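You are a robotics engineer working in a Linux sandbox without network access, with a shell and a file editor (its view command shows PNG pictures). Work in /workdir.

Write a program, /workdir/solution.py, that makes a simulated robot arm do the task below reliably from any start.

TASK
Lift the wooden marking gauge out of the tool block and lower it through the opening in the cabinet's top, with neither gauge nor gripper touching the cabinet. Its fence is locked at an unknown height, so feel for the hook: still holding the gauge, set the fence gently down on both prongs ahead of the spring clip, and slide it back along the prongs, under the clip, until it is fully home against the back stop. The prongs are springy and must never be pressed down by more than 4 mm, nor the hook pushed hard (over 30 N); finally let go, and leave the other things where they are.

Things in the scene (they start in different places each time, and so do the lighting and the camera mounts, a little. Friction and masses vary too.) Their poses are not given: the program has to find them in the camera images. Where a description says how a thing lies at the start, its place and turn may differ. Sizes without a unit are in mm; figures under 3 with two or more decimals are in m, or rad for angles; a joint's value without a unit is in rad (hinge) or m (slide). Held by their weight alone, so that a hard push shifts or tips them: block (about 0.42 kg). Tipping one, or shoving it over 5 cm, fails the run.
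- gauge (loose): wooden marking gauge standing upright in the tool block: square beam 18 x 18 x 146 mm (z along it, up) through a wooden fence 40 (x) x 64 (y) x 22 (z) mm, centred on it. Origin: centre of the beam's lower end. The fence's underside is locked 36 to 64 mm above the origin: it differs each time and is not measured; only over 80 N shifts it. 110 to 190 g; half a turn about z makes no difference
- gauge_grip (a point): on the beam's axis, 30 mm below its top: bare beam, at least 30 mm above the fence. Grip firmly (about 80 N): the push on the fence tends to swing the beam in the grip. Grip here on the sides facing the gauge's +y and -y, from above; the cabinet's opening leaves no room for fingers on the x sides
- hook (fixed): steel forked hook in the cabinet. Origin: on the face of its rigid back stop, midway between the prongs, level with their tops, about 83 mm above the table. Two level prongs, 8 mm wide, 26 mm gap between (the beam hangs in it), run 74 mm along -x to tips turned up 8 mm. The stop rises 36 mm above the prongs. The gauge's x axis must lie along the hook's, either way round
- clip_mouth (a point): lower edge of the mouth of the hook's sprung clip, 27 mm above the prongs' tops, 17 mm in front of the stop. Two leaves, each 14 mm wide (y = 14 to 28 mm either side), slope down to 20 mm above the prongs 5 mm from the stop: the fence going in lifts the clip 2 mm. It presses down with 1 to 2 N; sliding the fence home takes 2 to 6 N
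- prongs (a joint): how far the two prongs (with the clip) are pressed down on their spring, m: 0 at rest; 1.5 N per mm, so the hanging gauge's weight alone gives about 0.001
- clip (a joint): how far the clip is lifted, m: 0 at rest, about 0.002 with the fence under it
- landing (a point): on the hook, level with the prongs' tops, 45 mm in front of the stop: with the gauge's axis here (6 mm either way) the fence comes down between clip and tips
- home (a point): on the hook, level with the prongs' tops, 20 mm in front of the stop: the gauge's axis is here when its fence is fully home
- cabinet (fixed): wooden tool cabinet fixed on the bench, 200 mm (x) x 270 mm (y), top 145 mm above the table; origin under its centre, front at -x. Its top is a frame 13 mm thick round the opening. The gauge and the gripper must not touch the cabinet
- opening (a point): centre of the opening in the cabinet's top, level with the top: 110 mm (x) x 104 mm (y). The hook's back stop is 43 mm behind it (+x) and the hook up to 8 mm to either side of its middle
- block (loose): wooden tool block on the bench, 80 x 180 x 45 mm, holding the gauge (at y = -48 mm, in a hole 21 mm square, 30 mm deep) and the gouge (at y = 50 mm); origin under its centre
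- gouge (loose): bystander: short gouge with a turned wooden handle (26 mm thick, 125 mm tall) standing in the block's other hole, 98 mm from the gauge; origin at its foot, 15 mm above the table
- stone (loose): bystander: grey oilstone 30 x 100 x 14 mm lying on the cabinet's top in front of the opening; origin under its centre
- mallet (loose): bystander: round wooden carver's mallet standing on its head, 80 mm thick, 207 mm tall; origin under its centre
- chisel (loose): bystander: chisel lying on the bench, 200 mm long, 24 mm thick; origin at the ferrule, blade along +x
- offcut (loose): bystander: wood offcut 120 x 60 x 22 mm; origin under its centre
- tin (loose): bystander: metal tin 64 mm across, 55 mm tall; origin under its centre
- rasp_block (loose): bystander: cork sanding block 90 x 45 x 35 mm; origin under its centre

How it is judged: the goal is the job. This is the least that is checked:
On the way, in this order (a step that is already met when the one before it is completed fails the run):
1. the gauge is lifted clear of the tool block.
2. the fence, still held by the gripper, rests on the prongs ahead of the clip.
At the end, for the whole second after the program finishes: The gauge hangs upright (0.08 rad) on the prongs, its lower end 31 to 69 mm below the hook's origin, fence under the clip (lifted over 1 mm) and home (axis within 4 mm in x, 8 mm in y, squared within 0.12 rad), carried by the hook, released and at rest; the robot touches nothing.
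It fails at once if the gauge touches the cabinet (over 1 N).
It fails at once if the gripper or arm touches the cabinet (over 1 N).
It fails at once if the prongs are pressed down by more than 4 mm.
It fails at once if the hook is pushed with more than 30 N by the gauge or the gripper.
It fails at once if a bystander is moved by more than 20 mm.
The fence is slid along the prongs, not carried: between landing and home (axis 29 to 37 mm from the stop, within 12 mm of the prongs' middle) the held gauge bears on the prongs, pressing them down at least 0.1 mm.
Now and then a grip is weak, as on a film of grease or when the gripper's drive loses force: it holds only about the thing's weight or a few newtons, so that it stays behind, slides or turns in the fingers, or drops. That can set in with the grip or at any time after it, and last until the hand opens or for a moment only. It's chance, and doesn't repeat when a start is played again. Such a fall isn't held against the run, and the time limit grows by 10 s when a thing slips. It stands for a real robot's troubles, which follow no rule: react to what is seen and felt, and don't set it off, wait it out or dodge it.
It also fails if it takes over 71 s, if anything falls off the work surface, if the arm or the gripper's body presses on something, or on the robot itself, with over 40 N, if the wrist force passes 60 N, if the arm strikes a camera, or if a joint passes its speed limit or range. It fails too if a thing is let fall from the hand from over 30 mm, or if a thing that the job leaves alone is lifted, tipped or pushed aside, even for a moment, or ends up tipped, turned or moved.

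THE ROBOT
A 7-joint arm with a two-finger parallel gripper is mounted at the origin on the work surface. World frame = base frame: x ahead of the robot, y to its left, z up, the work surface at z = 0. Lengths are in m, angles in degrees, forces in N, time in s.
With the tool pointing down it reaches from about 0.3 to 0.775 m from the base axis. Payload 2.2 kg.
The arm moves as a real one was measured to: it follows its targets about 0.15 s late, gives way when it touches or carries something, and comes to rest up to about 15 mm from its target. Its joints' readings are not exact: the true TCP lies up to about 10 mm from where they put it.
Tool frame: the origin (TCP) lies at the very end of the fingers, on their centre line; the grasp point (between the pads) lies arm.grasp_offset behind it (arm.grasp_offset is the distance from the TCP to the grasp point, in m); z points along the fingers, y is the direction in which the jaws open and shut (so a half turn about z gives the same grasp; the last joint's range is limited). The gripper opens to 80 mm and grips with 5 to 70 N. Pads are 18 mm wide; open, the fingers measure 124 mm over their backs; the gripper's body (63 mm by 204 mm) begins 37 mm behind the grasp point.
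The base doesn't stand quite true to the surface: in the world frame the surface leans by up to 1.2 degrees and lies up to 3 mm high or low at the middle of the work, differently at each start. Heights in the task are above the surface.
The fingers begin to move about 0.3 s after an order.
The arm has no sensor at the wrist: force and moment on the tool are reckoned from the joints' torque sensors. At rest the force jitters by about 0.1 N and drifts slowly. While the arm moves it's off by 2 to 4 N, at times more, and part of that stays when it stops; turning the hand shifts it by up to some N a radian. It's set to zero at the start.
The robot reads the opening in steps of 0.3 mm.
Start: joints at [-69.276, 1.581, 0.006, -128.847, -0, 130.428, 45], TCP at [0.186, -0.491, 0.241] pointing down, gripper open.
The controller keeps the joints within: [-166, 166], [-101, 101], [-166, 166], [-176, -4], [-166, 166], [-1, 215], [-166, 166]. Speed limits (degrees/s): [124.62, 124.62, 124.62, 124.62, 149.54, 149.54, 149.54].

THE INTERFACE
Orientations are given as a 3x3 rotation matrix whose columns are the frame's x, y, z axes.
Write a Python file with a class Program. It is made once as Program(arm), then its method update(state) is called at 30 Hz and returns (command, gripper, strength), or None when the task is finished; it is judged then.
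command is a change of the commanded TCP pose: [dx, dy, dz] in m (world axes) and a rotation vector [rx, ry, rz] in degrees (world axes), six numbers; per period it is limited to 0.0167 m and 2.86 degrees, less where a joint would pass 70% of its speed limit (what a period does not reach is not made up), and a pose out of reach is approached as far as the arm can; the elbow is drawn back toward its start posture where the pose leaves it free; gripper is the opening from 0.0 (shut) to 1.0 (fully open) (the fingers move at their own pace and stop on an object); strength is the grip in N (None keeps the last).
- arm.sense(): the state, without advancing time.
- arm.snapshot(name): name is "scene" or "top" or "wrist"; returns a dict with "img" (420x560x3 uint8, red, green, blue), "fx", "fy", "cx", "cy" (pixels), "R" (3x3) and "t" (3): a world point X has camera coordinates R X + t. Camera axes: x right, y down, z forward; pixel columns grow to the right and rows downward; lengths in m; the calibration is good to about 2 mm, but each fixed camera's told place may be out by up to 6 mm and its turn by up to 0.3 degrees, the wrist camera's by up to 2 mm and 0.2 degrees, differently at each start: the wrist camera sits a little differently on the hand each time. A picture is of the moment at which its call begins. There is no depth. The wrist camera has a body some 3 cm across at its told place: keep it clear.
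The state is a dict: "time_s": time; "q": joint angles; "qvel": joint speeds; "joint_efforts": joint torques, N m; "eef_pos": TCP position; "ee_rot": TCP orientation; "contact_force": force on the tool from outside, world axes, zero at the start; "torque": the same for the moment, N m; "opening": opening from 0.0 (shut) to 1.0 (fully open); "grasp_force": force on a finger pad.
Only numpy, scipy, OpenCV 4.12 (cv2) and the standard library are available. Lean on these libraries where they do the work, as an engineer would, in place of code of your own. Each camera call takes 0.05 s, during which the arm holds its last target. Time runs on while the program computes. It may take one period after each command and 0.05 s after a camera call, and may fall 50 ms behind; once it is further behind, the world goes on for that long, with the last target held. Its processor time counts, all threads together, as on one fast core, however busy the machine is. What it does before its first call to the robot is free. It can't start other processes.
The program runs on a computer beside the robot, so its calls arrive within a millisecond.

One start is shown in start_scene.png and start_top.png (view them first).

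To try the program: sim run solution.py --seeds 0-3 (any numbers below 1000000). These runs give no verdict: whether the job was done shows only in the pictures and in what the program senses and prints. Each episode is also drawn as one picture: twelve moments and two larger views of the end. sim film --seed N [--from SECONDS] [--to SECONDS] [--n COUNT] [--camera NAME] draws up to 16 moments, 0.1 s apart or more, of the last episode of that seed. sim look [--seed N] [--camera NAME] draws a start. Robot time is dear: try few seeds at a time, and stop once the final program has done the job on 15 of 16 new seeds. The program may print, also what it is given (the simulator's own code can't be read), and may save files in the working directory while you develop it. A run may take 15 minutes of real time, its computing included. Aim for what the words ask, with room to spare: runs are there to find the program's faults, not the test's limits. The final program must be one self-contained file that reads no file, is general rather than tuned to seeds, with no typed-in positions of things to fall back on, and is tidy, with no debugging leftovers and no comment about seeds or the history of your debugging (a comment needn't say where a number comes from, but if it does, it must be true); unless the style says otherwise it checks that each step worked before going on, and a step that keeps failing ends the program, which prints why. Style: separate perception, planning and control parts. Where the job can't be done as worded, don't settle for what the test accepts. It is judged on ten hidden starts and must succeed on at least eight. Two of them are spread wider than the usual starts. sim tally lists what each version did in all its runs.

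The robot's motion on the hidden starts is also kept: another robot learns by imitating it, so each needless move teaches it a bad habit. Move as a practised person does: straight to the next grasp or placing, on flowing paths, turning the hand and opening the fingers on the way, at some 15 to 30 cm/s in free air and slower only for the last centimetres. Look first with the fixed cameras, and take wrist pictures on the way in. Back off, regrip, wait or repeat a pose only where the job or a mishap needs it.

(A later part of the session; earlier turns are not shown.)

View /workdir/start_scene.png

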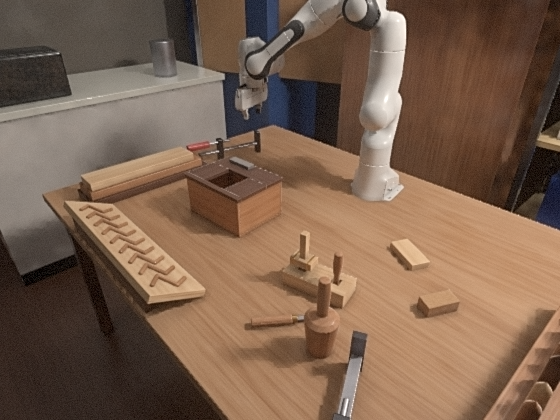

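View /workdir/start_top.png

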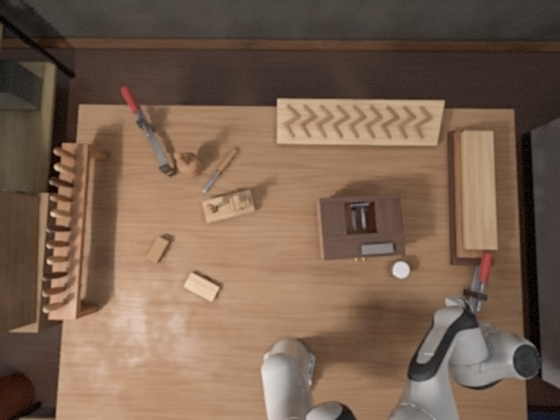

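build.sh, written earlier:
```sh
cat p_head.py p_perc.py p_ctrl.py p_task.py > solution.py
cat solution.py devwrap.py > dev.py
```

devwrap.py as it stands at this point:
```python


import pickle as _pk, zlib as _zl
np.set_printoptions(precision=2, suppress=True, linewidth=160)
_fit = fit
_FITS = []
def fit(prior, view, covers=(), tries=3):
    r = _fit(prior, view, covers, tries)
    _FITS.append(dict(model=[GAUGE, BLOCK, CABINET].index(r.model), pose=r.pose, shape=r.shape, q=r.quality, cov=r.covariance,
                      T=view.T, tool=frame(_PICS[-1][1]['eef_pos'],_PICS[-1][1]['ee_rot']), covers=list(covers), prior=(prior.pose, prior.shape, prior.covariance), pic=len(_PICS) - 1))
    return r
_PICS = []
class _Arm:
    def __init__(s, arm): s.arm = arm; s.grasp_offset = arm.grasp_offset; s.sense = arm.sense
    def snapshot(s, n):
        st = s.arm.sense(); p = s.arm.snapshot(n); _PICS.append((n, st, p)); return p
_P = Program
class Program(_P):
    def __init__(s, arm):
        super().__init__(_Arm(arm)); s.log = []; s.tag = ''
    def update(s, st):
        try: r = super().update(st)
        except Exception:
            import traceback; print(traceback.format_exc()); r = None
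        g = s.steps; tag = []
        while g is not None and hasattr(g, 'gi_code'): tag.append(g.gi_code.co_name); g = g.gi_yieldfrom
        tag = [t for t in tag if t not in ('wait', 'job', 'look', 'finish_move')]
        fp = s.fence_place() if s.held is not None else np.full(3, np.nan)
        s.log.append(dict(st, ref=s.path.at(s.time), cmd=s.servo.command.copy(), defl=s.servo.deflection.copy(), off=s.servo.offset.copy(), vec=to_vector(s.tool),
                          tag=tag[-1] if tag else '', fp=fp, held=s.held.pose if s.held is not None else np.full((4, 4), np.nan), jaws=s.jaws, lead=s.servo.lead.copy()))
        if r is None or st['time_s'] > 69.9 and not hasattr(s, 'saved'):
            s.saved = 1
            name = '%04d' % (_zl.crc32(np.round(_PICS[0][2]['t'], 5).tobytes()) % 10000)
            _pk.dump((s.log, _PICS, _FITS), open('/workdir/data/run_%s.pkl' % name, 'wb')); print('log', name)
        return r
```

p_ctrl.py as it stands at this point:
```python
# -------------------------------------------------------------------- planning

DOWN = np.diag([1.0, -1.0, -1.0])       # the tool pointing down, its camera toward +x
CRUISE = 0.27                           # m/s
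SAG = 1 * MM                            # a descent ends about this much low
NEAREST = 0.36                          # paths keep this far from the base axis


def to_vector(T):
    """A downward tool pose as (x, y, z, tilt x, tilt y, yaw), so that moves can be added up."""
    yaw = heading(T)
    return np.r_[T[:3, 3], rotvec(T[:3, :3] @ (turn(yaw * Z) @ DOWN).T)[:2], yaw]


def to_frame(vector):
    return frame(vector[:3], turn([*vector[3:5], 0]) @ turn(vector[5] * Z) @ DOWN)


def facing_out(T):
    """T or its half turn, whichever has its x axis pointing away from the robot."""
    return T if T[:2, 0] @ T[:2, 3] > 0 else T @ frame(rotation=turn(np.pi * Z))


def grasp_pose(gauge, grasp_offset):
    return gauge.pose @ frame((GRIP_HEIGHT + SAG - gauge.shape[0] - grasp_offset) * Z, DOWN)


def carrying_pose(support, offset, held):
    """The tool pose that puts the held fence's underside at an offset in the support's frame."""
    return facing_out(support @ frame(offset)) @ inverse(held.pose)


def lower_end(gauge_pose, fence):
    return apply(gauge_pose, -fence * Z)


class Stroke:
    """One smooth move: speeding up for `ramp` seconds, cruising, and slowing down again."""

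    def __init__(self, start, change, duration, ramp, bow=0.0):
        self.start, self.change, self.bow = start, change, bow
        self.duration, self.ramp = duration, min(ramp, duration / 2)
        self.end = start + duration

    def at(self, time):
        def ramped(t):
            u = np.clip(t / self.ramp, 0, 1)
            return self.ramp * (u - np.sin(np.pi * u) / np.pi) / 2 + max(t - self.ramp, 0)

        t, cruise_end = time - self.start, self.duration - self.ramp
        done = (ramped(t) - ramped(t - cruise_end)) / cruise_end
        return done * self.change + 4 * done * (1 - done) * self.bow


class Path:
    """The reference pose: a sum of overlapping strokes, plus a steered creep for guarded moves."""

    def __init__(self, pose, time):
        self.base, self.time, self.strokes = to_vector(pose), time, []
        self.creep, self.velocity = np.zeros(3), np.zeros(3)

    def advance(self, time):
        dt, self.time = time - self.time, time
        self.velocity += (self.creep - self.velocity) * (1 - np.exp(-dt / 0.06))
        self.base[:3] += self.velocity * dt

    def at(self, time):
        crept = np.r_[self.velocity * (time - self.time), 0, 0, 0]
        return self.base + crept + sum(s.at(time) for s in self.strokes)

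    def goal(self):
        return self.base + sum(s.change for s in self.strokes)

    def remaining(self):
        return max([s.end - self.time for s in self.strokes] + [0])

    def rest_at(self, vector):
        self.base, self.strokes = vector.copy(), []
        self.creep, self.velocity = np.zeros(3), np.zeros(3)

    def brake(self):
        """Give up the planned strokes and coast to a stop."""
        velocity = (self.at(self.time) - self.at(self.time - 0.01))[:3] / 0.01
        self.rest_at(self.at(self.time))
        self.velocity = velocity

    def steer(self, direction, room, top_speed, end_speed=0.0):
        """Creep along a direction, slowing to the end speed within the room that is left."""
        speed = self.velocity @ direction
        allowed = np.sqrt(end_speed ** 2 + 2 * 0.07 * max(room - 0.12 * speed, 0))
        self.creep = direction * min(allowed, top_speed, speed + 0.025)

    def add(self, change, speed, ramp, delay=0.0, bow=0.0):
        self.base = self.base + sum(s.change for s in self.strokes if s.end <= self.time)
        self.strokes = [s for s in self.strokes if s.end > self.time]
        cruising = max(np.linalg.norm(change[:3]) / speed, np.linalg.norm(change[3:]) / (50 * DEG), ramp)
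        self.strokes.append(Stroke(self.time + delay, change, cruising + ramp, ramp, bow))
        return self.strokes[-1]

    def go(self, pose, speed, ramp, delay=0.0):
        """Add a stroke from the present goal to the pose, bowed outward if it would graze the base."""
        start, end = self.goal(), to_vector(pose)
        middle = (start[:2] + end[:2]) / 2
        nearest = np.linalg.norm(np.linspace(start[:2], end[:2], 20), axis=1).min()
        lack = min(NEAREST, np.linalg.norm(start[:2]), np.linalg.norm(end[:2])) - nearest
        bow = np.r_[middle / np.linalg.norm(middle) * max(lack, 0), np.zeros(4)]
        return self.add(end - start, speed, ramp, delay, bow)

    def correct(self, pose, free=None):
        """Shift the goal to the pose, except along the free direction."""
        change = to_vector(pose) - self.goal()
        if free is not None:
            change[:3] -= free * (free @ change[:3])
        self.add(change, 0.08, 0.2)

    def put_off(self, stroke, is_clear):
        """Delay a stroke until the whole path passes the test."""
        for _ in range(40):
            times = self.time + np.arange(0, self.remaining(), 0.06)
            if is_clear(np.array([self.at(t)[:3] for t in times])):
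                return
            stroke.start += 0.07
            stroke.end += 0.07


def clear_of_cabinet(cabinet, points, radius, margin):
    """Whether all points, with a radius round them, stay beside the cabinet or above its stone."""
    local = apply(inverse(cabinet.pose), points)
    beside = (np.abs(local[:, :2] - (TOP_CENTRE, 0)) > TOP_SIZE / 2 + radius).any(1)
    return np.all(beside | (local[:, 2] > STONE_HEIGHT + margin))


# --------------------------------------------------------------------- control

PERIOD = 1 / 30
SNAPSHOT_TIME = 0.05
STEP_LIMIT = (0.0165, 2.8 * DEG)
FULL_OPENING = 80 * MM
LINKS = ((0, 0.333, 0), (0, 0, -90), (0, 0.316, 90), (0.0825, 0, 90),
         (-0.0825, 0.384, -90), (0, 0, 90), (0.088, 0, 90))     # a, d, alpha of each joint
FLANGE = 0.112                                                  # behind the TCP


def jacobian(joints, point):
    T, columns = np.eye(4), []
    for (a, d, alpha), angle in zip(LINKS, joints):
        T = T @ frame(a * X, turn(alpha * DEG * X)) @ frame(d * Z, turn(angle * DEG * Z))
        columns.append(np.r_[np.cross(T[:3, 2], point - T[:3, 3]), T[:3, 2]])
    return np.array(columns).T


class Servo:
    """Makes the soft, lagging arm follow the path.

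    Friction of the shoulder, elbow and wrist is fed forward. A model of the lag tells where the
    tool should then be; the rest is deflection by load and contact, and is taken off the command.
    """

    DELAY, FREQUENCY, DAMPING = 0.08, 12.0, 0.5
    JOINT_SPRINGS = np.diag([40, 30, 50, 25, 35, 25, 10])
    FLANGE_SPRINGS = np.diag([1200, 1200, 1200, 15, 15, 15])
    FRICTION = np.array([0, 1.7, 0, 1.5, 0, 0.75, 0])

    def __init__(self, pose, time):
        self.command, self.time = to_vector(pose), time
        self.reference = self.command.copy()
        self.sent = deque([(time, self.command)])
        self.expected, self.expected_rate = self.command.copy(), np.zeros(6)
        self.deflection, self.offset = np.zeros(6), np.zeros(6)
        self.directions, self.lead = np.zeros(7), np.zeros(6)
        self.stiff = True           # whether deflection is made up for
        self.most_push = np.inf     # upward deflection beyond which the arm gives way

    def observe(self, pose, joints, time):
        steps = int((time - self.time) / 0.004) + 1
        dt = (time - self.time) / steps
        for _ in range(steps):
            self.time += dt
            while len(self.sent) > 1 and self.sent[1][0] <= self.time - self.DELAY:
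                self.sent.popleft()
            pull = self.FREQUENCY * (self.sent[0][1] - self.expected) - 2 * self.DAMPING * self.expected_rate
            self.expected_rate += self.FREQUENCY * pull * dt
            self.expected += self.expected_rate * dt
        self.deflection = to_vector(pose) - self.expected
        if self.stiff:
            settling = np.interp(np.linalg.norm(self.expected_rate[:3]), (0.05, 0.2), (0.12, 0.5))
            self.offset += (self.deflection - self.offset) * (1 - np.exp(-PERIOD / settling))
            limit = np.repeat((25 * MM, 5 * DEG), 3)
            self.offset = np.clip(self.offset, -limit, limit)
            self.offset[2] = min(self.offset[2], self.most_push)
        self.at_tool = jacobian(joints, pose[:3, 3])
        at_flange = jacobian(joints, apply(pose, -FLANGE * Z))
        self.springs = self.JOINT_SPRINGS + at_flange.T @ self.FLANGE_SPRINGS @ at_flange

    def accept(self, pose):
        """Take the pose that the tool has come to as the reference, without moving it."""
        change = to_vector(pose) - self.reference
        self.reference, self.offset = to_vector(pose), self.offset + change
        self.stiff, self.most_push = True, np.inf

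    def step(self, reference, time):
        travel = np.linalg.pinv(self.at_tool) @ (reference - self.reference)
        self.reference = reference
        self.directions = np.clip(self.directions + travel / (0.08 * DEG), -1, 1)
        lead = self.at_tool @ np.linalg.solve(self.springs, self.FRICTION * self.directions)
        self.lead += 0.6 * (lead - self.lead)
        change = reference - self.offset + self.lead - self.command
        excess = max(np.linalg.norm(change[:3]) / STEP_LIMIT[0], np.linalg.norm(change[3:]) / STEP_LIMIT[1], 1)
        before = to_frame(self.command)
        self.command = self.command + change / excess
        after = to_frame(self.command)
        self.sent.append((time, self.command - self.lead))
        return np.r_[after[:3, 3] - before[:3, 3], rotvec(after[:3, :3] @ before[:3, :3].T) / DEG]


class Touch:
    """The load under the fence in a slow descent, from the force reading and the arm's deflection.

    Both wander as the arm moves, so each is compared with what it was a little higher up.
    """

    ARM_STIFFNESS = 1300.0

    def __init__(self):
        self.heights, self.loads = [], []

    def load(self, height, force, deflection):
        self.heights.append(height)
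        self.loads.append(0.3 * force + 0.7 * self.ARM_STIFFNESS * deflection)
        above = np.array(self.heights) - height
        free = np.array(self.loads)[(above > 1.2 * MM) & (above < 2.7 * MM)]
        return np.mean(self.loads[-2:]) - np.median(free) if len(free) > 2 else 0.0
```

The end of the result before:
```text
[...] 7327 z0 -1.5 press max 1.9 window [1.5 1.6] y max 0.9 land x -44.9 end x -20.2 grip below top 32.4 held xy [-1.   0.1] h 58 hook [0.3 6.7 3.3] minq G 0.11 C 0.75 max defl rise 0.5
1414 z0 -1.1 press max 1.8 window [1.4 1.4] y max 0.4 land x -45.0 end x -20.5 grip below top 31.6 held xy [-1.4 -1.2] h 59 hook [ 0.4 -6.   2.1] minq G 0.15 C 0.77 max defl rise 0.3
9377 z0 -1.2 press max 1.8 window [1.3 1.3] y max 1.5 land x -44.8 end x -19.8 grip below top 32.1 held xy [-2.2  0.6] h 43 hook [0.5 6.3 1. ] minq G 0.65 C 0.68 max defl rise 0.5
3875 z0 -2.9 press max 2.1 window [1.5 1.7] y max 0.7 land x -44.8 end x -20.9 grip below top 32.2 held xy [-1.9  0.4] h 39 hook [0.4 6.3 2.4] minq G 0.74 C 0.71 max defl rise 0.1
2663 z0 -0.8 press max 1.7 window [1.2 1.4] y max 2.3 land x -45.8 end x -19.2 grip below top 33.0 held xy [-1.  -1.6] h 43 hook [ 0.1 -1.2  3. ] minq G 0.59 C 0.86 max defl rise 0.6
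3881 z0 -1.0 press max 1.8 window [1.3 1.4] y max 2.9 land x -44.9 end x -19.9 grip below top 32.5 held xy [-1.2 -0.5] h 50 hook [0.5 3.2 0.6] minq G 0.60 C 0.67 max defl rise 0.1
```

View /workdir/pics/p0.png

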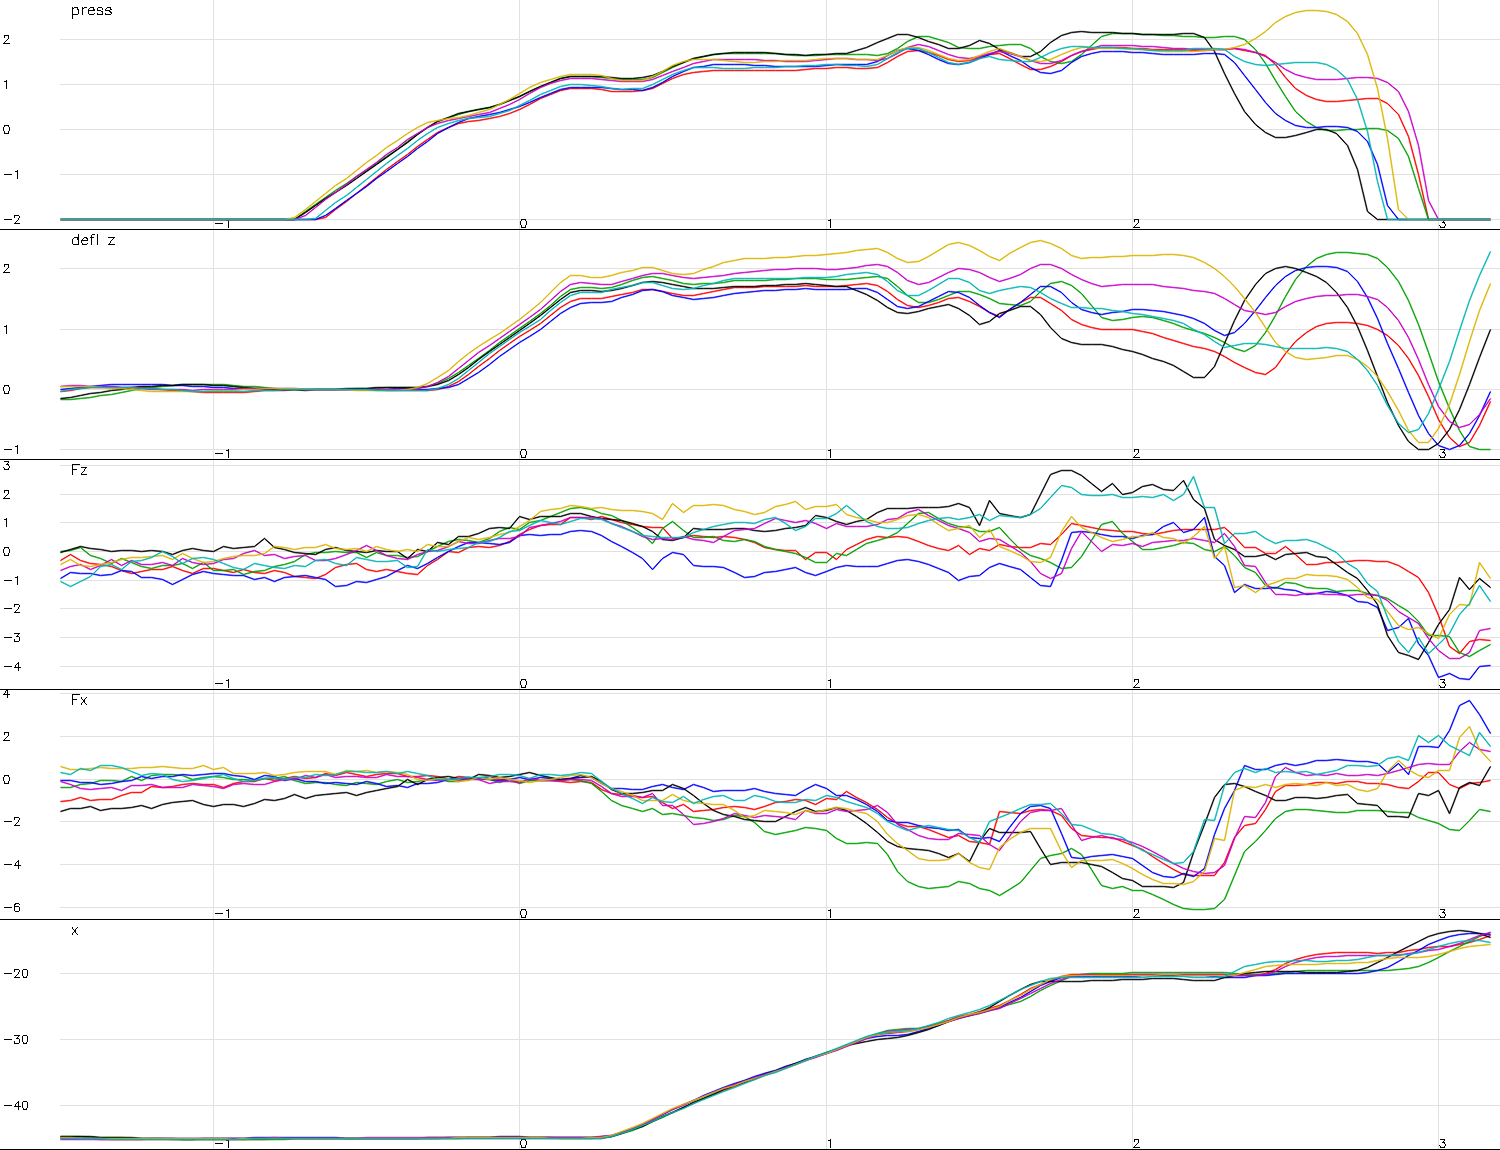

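```bash
cd /workdir; sed -i 's/^SAG = 1 \* MM  /SAG = 2.5 * MM/' p_ctrl.py; python3 - <<'E'
s=open('devwrap.py').read()
s=s.replace("        fp = s.fence","""        r = s.inject(r, tag[-1] if tag else '')
        fp = s.fence""")
s=s.replace("    def update(s, st):","""    def inject(s, r, tag):
        import os, json
        if not hasattr(s, 'fault'):
            s.fault = json.load(open('/workdir/fault.json')) if os.path.exists('/workdir/fault.json') else None
            s.t0 = None
        if r is None or not s.fault: return r
        kind, when, delay, dur = s.fault
        if s.t0 is None and tag == when: s.t0 = s.time + delay
        if s.t0 is None or s.time < s.t0: return r
        if s.jaws > 0 and s.time > s.t0 + .3 or s.time > s.t0 + dur: s.fault = None; return r
        if s.jaws > 0: return r
        return (r[0], r[1], 5.0) if kind == 'soft' else (r[0], kind / 80, r[2])
    def update(s, st):""")
open('devwrap.py','w').write(s)
E
sh build.sh
echo '[19.0,"grip",0,99]' > fault.json; sim run dev.py --seeds 12
echo '["soft","lower",0,99]' > fault.json; sim run dev.py --seeds 13
echo '[19.0,"lower",1.5,99]' > fault.json; sim run dev.py --seeds 14
echo '[19.0,"slide",0.2,99]' > fault.json; sim run dev.py --seeds 15; rm fault.json
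```

```text
seed 12: ran (21.02 s, 0.19 s of it while the program computed)
  peaks (forces smoothed over 0.04 s; joint_speed as a share of its limit): {'wrist_N': 4.15, 'joint_speed': 0.26}
  printed:
    moved 7.075 [-2.91 -1.75 73.04] [0.92 1.02 1.01] 0.7738095238095238
    At 7.1 s the gauge stayed behind in the block.
    contact -2.131175718173906
    final [-19.78  -0.26  -0.25] [0.   0.21 1.45] 0.8113207547169812 0.8648648648648649
    log 5468
seed 12 drawn, picture: /workdir/pics/film_28_12.png
1 run
seed 13: ran (17.49 s, 0.21 s of it while the program computed)
  peaks (forces smoothed over 0.04 s; joint_speed as a share of its limit): {'wrist_N': 3.62, 'joint_speed': 0.28}
  printed:
    moved 8.4917 [-2.22  0.99 51.56] [-0.03  0.37  0.13] 0.8
    contact -0.4434902497910681
    final [-21.16  -0.79   0.66] [-0.12  0.12  0.44] 0.8148148148148148 0.7948717948717948
    log 7971
seed 13 drawn, picture: /workdir/pics/film_29_13.png
1 run
seed 14: ran (21.27 s, 0.18 s of it while the program computed)
  peaks (forces smoothed over 0.04 s; joint_speed as a share of its limit): {'wrist_N': 3.92, 'joint_speed': 0.27}
  printed:
    moved 9.5 [-1.08  0.51 46.66] [ 0.09 -0.83  0.06] 0.7924528301886793
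    moved 9.7833 [-0.33  0.57 49.01] [ 0.1  -1.24  0.03] 0.7678571428571429
    moved 10.0667 [-0.13  0.62 71.91] [-0.04 -1.13  0.03] 0.8488372093023255
    contact -0.16565401736838156
    moved 12.6167 [ 1.25  1.05 73.27] [-0.1  -1.81  0.09] 0.7837837837837838
    At 12.6 s the gauge turned in the fingers.
    final [-44.14  -0.35   0.14] [-0.05  0.01  0.25] 0.8271604938271605 0.9423076923076923
    final [-20.27  -0.93  -0.52] [0.09 0.43 1.47] 0.7777777777777778 0.8918918918918919
    log 0916
seed 14 drawn, picture: /workdir/pics/film_30_14.png
1 run
seed 15: ran (21.84 s, 0.17 s of it while the program computed)
  peaks (forces smoothed over 0.04 s; joint_speed as a share of its limit): {'wrist_N': 4.07, 'joint_speed': 0.27}
  printed:
    contact -0.6904376080836323
    moved 13.8917 [ 0.28 -2.23 43.34] [-0.1  -0.99  0.13] 0.7037037037037037
    At 13.9 s the gauge turned in the fingers.
    final [-39.19   0.02  -0.84] [0.34 0.18 0.28] 0.7631578947368421 0.8947368421052632
    final [-20.29  -0.46  -1.68] [0.49 0.02 1.76] 0.7924528301886793 0.8
    log 2227
seed 15 drawn, picture: /workdir/pics/film_31_15.png
1 run
```

```bash
cd /workdir; python3 show.py 5468 5 12 >/dev/null; cp pics/p0.png pics/p1.png; python3 show.py 7971 4 17 | grep ' G '; cp pics/p0.png pics/p2.png;  python3 show.py 0916 8 22 | grep ' G '
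```

View /workdir/pics/p1.png

View /workdir/pics/p2.png

View /workdir/pics/p0.png

```text
4.21 G [487.55 262.85  81.19] [-0.71 -0.78 -5.04] [59.22] 0.70 
4.46 G [487.15 263.24  81.42] [-0.81 -0.77 -5.03] [59.3] 0.71 
4.71 G [486.35 263.67  81.6 ] [-0.76 -0.82 -5.01] [59.47] 0.65 
5.72 G [-2.46  0.21 47.41] [-0.08  0.46  0.07] [59.48] 0.58 
6.17 G [-2.54  0.26 47.2 ] [-0.15  0.79  0.17] [59.47] 0.62 
6.17 G [-2.61  0.28 47.  ] [-0.12  1.35  0.18] [59.47] 0.62 
6.17 G [-3.09 -0.17 48.58] [0.46 1.11 0.89] [59.5] 0.53 
6.53 G [-2.78  0.15 47.45] [-0.06  1.    0.15] [59.46] 0.75 
6.88 G [-2.64  0.17 47.53] [-0.08  0.64  0.15] [59.47] 0.64 
6.88 G [-2.66  0.17 47.54] [-0.08  0.69  0.15] [59.47] 0.62 
6.88 G [ -7.94  -1.71 135.19] [0.77 1.5  0.48] [59.5] 0.30 
7.22 G [-2.65  0.14 47.52] [-0.09  0.82  0.12] [59.46] 0.66 
7.22 G [-2.61  0.14 47.42] [-0.08  1.03  0.13] [59.47] 0.70 
7.22 G [-23.29 -41.92 197.75] [0.91 1.   0.65] [59.38] 0.20 
7.58 G [-2.55  0.21 47.44] [-0.14  0.63  0.17] [59.48] 0.68 
7.58 G [-2.93  0.17 47.25] [-0.09  1.75  0.18] [59.48] 0.64 
7.58 G [ -60.56 -125.37  195.86] [0.21 0.6  1.05] [59.35] 0.24 
7.92 G [-2.88  0.21 47.44] [-0.12  1.24  0.14] [59.45] 0.68 
7.92 G [-2.77  0.22 47.33] [-0.11  1.47  0.18] [59.47] 0.68 
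7.92 G [-106.2  -203.16  203.39] [-0.02 -0.22  1.3 ] [59.38] 0.16 
8.21 G [-2.75  0.84 48.1 ] [-0.04  0.78  0.08] [59.45] 0.81 
8.49 G [-2.22  0.99 51.56] [-0.03  0.37  0.13] [59.38] 0.80 
8.78 G [-2.28  1.19 51.66] [-0.04  0.58  0.13] [59.33] 0.77 
9.06 G [-2.24  1.19 51.61] [-0.01  0.59  0.11] [59.33] 0.82 
9.34 G [-2.16  1.2  51.3 ] [-0.01  0.49  0.12] [59.26] 0.80 
9.62 G [-2.11  1.18 51.18] [-0.03  0.41  0.14] [59.23] 0.83 
9.91 G [-2.08  1.2  51.2 ] [-0.01  0.42  0.11] [59.23] 0.87 
10.19 G [-2.11  1.21 51.45] [-0.02  0.48  0.09] [59.27] 0.82 
12.31 G [-1.84  1.17 51.39] [-0.04  0.08  0.13] [59.34] 0.85 
12.56 G [-1.84  1.19 51.39] [-0.04  0.09  0.13] [59.33] 0.89 
12.81 G [-1.98  1.16 51.34] [-0.01  0.18  0.11] [59.34] 0.87 
13.06 G [-2.03  1.15 51.25] [-0.01  0.24  0.12] [59.35] 0.82 
13.31 G [-2.12  1.13 51.29] [-0.01  0.26  0.13] [59.34] 0.88 
16.14 G [633.12 -61.56  91.54] [-0.49 -0.11 -7.1 ] [59.28] 0.81 
8.08 G [-1.88 -0.02 45.23] [ 0.11 -0.17  0.17] [60.89] 0.72 
8.08 G [-1.9  -0.02 45.21] [ 0.13 -0.25  0.17] [60.89] 0.68 
8.08 G [  11.46 -314.02  202.97] [-0.29 -1.26  0.98] [60.9] 0.00 
8.37 G [-1.79 -0.13 45.21] [ 0.25 -0.31  0.17] [60.89] 0.69 
8.37 G [-1.9  -0.14 45.32] [ 0.32 -0.5   0.15] [60.87] 0.68 
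8.65 G [-1.76 -0.12 45.2 ] [ 0.25 -0.33  0.16] [60.89] 0.65 
8.65 G [-1.91 -0.13 45.41] [ 0.35 -0.56  0.14] [60.86] 0.66 
8.93 G [-1.77 -0.1  45.21] [ 0.22 -0.34  0.16] [60.89] 0.68 
8.93 G [-1.92 -0.1  45.46] [ 0.33 -0.55  0.12] [60.86] 0.68 
9.22 G [-1.71 -0.1  45.11] [ 0.21 -0.34  0.15] [60.89] 0.67 
9.22 G [-1.85 -0.1  45.32] [ 0.34 -0.55  0.1 ] [60.86] 0.68 
9.50 G [-1.08  0.51 46.66] [ 0.09 -0.83  0.06] [60.9] 0.79 
9.78 G [-0.33  0.57 49.01] [ 0.1  -1.24  0.03] [60.91] 0.77 
10.07 G [-2.14  0.44 53.58] [0.14 1.01 0.06] [61.04] 0.31 
10.07 G [-0.13  0.62 71.91] [-0.04 -1.13  0.03] [60.92] 0.85 
12.62 G [ 1.25  1.05 73.27] [-0.1  -1.81  0.09] [60.96] 0.78 
14.10 G [ 551.3  -186.16   94.68] [-1.44 -0.89  9.83] [60.89] 0.83 
16.08 G [-0.66  0.49 48.58] [ 0.23 -0.09 -0.03] [60.97] 0.78 
16.43 G [-0.72  0.36 48.84] [ 0.35 -0.19 -0.06] [60.94] 0.76 
16.68 G [-0.68  0.39 48.84] [ 0.31 -0.23 -0.05] [60.96] 0.73 
16.93 G [-0.81  0.38 48.82] [ 0.3  -0.15 -0.06] [60.97] 0.74 
17.18 G [-0.84  0.39 48.74] [ 0.31 -0.08 -0.09] [60.97] 0.70 
17.18 G [-0.97  0.37 48.89] [ 0.29 -0.11 -0.08] [60.97] 0.70 
17.43 G [-1.01  0.41 48.69] [ 0.29  0.05 -0.09] [60.98] 0.68 
17.43 G [-1.19  0.38 48.89] [ 0.28  0.03 -0.08] [60.98] 0.68 
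19.92 G [ 574.79 -182.11   94.25] [-1.39 -0.49 11.06] [60.97] 0.78
```

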